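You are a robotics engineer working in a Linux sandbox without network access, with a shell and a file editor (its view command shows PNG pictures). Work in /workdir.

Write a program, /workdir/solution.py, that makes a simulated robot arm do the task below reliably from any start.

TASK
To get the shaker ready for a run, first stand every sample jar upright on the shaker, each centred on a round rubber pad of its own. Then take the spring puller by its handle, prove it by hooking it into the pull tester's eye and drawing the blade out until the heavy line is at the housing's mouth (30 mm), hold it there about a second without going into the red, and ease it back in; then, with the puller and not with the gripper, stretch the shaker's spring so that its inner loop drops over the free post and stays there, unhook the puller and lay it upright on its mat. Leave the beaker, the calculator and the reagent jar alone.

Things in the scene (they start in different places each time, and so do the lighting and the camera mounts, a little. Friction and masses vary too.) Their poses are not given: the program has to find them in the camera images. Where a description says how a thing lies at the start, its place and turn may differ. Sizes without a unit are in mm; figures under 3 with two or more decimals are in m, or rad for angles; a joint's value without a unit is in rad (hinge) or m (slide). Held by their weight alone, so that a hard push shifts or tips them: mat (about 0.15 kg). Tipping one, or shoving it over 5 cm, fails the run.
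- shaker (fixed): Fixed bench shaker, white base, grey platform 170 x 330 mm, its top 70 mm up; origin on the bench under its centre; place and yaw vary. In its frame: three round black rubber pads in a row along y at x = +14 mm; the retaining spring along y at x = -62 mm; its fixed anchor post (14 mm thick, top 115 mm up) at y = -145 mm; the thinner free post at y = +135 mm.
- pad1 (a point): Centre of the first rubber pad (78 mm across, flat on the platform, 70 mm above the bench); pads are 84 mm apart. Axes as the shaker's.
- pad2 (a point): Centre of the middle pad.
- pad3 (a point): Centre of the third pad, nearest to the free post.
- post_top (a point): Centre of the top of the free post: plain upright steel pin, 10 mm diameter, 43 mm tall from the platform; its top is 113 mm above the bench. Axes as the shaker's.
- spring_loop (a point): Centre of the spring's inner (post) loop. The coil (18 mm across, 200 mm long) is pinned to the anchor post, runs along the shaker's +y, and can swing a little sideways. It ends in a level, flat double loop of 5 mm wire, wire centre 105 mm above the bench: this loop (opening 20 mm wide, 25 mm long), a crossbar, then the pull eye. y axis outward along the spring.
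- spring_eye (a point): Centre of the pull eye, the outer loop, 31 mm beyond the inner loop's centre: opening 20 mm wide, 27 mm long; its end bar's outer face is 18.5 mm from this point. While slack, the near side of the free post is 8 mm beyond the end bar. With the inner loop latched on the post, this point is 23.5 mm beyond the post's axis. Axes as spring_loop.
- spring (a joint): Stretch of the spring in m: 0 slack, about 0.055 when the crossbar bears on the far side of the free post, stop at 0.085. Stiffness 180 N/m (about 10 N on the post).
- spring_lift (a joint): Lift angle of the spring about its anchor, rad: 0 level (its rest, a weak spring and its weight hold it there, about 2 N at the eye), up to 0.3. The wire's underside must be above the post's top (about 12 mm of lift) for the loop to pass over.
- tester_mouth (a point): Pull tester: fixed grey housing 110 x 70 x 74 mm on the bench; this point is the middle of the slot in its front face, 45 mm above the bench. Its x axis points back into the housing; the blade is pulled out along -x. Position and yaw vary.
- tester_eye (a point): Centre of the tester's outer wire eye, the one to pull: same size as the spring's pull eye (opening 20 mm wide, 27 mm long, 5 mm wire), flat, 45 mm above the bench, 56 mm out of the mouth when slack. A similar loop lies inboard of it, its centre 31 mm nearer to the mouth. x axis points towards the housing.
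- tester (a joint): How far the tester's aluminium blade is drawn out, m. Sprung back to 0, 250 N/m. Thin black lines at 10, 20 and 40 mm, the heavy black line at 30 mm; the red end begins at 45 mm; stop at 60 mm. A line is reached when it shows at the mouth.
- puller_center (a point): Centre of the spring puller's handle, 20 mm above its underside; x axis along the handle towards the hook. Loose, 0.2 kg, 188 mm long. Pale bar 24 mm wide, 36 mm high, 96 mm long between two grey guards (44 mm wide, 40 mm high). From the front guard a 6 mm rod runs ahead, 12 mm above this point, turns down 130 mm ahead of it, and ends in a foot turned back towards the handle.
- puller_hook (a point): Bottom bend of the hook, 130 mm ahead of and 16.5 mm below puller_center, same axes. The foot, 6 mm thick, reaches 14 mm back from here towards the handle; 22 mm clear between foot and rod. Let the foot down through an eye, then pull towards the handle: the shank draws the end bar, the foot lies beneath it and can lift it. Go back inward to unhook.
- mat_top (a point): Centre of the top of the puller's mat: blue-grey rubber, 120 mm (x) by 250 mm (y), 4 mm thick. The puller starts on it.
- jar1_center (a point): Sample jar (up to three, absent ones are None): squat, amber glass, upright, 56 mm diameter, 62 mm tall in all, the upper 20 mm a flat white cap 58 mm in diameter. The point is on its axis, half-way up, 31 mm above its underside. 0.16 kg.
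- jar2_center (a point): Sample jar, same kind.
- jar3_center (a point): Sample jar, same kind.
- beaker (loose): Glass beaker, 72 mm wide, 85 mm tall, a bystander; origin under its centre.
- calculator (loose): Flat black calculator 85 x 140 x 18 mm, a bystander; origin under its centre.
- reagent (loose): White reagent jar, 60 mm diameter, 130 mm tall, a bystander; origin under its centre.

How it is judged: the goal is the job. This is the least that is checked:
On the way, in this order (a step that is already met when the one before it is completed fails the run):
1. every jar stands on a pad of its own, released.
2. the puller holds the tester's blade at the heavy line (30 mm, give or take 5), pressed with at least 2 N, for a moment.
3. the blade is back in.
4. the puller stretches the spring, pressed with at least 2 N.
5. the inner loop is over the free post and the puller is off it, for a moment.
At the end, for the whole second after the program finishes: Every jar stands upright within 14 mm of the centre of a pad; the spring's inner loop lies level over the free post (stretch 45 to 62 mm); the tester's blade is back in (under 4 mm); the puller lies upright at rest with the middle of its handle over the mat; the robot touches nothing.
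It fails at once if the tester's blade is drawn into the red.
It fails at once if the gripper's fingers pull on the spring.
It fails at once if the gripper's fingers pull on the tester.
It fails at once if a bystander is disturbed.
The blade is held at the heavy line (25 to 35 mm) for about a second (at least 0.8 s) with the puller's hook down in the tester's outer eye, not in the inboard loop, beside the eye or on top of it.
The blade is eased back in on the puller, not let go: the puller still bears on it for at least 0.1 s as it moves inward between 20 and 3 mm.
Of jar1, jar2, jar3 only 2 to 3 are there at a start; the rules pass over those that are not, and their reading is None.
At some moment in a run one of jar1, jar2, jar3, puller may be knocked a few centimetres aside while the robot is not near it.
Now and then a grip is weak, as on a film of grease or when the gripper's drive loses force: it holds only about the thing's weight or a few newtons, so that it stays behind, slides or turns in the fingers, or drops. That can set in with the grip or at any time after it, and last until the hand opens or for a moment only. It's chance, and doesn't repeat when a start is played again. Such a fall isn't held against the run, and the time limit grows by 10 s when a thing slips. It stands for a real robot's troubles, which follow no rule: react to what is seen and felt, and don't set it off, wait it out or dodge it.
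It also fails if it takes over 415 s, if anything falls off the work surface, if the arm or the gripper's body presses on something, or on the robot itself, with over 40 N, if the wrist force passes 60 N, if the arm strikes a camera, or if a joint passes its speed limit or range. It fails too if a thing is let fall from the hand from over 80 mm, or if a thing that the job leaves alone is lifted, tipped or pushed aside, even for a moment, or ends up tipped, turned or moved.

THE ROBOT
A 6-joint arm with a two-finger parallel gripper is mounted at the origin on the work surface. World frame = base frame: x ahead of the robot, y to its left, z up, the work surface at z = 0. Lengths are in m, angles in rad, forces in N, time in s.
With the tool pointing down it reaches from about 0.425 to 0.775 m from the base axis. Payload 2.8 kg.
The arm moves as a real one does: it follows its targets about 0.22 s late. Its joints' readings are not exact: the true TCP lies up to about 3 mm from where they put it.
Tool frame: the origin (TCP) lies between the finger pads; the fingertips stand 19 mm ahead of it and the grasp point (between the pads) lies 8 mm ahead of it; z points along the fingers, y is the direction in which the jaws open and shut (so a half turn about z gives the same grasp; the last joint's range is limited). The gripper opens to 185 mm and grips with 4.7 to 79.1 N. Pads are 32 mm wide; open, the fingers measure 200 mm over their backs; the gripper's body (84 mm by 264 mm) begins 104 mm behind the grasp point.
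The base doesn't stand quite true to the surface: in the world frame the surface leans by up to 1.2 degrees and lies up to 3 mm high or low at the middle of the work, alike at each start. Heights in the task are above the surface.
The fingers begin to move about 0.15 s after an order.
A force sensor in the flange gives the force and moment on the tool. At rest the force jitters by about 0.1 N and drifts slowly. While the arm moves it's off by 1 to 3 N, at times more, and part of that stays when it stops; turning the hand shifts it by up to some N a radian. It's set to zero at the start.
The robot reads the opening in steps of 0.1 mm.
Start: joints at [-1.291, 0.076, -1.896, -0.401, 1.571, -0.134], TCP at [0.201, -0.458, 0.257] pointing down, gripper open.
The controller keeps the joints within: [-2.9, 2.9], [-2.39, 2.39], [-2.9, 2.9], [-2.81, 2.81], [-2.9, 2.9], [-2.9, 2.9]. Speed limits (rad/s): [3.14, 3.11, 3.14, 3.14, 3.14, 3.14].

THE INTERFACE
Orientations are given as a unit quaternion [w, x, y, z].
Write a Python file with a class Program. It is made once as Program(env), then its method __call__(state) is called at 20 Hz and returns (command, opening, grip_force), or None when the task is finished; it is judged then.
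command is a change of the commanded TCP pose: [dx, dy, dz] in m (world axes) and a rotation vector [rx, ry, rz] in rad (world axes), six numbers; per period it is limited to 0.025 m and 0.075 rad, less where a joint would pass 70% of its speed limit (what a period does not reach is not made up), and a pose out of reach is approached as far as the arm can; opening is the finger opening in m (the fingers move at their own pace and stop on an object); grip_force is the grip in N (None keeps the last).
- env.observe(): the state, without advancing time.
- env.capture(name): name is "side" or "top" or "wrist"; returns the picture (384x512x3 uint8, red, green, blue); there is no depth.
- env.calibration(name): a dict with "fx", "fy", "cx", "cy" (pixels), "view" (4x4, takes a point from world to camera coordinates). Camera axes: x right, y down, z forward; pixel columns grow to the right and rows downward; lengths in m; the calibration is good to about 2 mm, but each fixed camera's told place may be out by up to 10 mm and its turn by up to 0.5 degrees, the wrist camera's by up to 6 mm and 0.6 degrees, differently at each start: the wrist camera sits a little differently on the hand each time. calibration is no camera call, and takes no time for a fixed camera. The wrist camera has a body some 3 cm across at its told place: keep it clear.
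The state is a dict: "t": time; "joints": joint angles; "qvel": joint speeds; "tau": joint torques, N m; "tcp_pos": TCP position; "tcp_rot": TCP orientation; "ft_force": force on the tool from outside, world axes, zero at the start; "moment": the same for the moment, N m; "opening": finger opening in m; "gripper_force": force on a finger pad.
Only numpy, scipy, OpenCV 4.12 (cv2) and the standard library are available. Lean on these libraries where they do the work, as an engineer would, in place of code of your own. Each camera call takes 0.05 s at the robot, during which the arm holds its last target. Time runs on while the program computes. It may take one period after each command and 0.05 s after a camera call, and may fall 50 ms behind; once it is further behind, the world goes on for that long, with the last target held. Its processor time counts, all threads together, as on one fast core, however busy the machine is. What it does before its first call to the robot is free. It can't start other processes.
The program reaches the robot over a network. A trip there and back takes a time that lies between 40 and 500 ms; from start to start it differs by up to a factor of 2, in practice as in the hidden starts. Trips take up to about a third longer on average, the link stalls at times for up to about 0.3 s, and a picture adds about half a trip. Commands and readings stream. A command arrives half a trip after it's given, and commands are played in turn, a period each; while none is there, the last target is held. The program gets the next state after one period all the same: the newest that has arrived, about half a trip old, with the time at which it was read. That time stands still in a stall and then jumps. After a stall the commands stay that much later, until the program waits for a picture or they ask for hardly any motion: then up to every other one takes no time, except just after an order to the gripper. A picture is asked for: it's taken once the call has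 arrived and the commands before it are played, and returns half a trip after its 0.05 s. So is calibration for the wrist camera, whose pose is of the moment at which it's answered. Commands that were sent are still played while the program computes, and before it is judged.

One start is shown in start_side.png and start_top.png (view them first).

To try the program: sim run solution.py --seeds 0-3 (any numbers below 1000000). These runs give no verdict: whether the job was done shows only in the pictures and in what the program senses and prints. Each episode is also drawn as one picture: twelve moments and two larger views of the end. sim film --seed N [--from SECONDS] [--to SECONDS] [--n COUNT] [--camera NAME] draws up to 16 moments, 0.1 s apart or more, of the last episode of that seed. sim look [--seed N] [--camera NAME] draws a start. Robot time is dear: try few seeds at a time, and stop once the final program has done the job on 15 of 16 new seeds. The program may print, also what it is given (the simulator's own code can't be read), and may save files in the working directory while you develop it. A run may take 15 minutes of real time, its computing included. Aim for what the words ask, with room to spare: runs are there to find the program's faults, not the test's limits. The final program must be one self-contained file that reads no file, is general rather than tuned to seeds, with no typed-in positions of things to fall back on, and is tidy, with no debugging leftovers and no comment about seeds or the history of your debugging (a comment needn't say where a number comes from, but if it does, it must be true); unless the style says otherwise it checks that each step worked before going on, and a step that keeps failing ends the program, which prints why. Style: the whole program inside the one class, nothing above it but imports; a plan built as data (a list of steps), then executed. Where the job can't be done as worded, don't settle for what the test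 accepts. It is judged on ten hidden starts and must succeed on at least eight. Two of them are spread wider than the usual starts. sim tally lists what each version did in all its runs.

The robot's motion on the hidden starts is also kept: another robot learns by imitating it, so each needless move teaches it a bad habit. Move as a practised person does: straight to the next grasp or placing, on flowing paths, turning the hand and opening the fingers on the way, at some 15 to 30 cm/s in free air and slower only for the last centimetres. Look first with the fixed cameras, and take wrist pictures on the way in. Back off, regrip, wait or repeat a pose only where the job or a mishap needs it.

View /workdir/start_side.png

View /workdir/start_top.png

```bash
cd /workdir; ls -la; sim --help; sim run --help; sim look --help; sim film --help; nproc; python3 -c "import scipy,cv2,numpy;print(scipy.__version__,cv2.__version__,numpy.__version__)"
```

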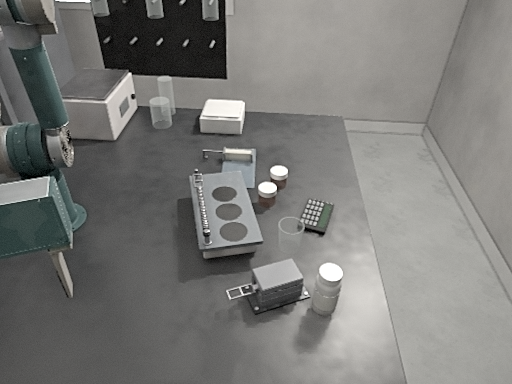

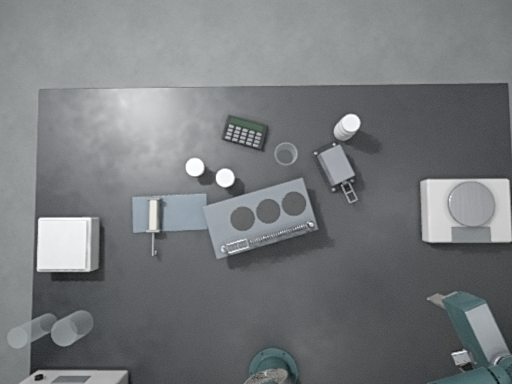

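```text
total 508
drwxr-xr-x  3 agent agent   4096 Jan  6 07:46 .
drwxr-xr-x 23 root  root    4096 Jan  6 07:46 ..
drwxr-xr-x  2 agent agent   4096 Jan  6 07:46 pics
-rw-r--r--  1 agent agent 260104 Jan  1  1970 start_side.png
-rw-r--r--  1 agent agent 241748 Jan  1  1970 start_top.png
usage: sim [-h] {run,look,film,tally} ...

positional arguments:
  {run,look,film,tally}

options:
  -h, --help            show this help message and exit
usage: sim run [-h] [--seeds SEEDS] [--film] program

positional arguments:
  program

options:
  -h, --help     show this help message and exit
  --seeds SEEDS
  --film
usage: sim look [-h] [--seed SEED] [--camera CAMERA]

options:
  -h, --help       show this help message and exit
  --seed SEED
  --camera CAMERA
usage: sim film [-h] [--seed SEED] [--from START] [--to STOP] [--n N]
                [--camera CAMERA]

options:
  -h, --help       show this help message and exit
  --seed SEED
  --from START
  --to STOP
  --n N
  --camera CAMERA
4
1.16.1 4.12.0 2.3.5
```

```bash
cd /workdir; mkdir -p dev; cat > dev/probe.py <<'E'
import numpy as np, cv2, pickle, time, os
class Program:
    def __init__(s, env):
        s.env=env
        d={}
        st=env.observe(); print(st)
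        for n in ("top","side","wrist"):
            d[n]=(env.capture(n),env.calibration(n)); print(n,d[n][1], env.observe()['t'])
        d['st']=st
        k=len([f for f in os.listdir('/workdir/dev') if f.startswith('p_')])
        pickle.dump(d,open(f'/workdir/dev/p_{k}.pkl','wb'))
    def __call__(s,state):
        return None
E
time sim run dev/probe.py --seeds 0; ls pics dev; sim look --seed 1; sim look --seed 1 --camera top; sim tally
```

```text
seed 0: ran (3.99 s)
  peaks (forces smoothed over 0.04 s; joint_speed as a share of its limit): {'wrist_N': 0.14, 'joint_speed': 0.0}
  printed:
    {'t': 0.0, 'joints': array([-1.29100108,  0.0767384 , -1.89643957, -0.40047479,  1.57080367,
           -0.13401871]), 'qvel': array([ 0.00081768, -0.0003582 , -0.0015857 , -0.00044642, -0.0011416 ,
           -0.00011965]), 'tau': array([-1.37661128e-01, -2.72690964e+01,  2.38736685e+01, -5.46037654e+00,
           -1.88205324e-02,  1.24283628e-02]), 'tcp_pos': array([ 0.20094123, -0.45736396,  0.25672252]), 'tcp_rot': array([-6.26067950e-04,  8.37288181e-01, -5.46761002e-01, -7.19078945e-04]), 'ft_force': array([0., 0., 0.]), 'moment': array([-3.04452123e-05, -4.28373864e-04,  2.59127805e-04]), 'gripper_force': 0.0, 'opening': 0.18457199999999999}
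    top {'fx': 382.11322308806945, 'fy': 382.11322308806945, 'cx': 256.82771337374385, 'cy': 191.29824348150402, 'view': array([[-0.01020071, -0.99985828, -0.01339255,  0.03192307],
           [-0.99755724,  0.011101  , -0.06896607,  0.58847429],
           [ 0.06910497,  0.01265634, -0.99752911,  1.2155279 ],
           [ 0.        ,  0.        ,  0.        ,  1.        ]])} 0.5
    side {'fx': 387.541650352173, 'fy': 387.541650352173, 'cx': 249.05984763057975, 'cy': 194.24702715730504, 'view': array([[ 0.99890962,  0.04647479,  0.00443428, -0.58239978],
           [ 0.03226612, -0.61861245, -0.78503346,  0.06721834],
           [-0.03374116,  0.78432055, -0.61943749,  1.19052606],
           [ 0.        ,  0.        ,  0.        ,  1.        ]])} 1.2167
    wrist {'fx': 409.5018548654171, 'fy': 409.5018548654171, 'cx': 262.0233100576813, 'cy': 188.97577476584453, 'view': array([[-9.15350706e-01, -4.02657395e-01,  3.27197738e-04,
            -5.17433936e-03],
           [-3.92498919e-01,  8.92438489e-01,  2.22481778e-01,
             4.58790289e-01],
           [-8.98759373e-02,  2.03520428e-01, -9.74936793e-01,
             5.65011155e-01],
           [ 0.00000000e+00,  0.00000000e+00,  0.00000000e+00,
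             1.00000000e+00]])} 2.3917
1 run
dev:
p_0.pkl
probe.py

pics:
picture: /workdir/pics/look_1.png
picture: /workdir/pics/look_2.png
version 1, dev/probe.py: 1 runs, on seeds 0; peak wrist force 0 N, highest fall 0 mm, largest shift of a thing to be left alone 0 mm
The program as it stands hasn't run.

real	0m4.399s
user	0m0.027s
sys	0m0.004s
```

View /workdir/pics/look_1.png

```bash
cd /workdir; sed -i 's/; print(st)//; s/; print(n,d\[n\]\[1\], env.observe()\[.t.\])//; s/("top","side","wrist")/("top","side")/' dev/probe.py; sim run dev/probe.py --seeds 1-11 | tail -30; python3 -c "
import pickle,cv2,numpy as np
D=[pickle.load(open(f'dev/p_{k}.pkl','rb')) for k in range(12)]
for n in ('top','side'):
  im=np.vstack([np.hstack([D[r*3+c][n][0] for c in range(3)]) for r in range(4)])
  cv2.imwrite(f'dev/{n}.png',im[:,:,::-1])
cv2.imwrite('dev/w.png',D[0]['wrist'][0][:,:,::-1])
"
```

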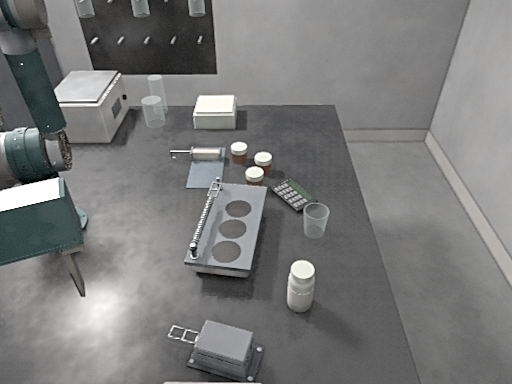

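```text
seed 1: ran (2.79 s)
  peaks (forces smoothed over 0.04 s; joint_speed as a share of its limit): {'wrist_N': 0.14, 'joint_speed': 0.0}
seed 2: ran (2.74 s)
  peaks (forces smoothed over 0.04 s; joint_speed as a share of its limit): {'wrist_N': 0.14, 'joint_speed': 0.0}
seed 3: ran (2.78 s)
  peaks (forces smoothed over 0.04 s; joint_speed as a share of its limit): {'wrist_N': 0.14, 'joint_speed': 0.0}
seed 4: ran (2.63 s)
  peaks (forces smoothed over 0.04 s; joint_speed as a share of its limit): {'wrist_N': 0.14, 'joint_speed': 0.0}
seed 5: ran (2.58 s)
  peaks (forces smoothed over 0.04 s; joint_speed as a share of its limit): {'wrist_N': 0.14, 'joint_speed': 0.0}
seed 6: ran (2.54 s)
  peaks (forces smoothed over 0.04 s; joint_speed as a share of its limit): {'wrist_N': 0.14, 'joint_speed': 0.0}
seed 7: ran (3.22 s)
  peaks (forces smoothed over 0.04 s; joint_speed as a share of its limit): {'wrist_N': 0.14, 'joint_speed': 0.0}
seed 8: ran (2.67 s)
  peaks (forces smoothed over 0.04 s; joint_speed as a share of its limit): {'wrist_N': 0.14, 'joint_speed': 0.0}
seed 9: ran (2.79 s)
  peaks (forces smoothed over 0.04 s; joint_speed as a share of its limit): {'wrist_N': 0.14, 'joint_speed': 0.0}
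seed 10: ran (2.73 s)
  peaks (forces smoothed over 0.04 s; joint_speed as a share of its limit): {'wrist_N': 0.14, 'joint_speed': 0.0}
seed 11: ran (2.98 s)
  peaks (forces smoothed over 0.04 s; joint_speed as a share of its limit): {'wrist_N': 0.14, 'joint_speed': 0.0}
11 run
```

View /workdir/dev/top.png

View /workdir/dev/side.png

View /workdir/dev/w.png

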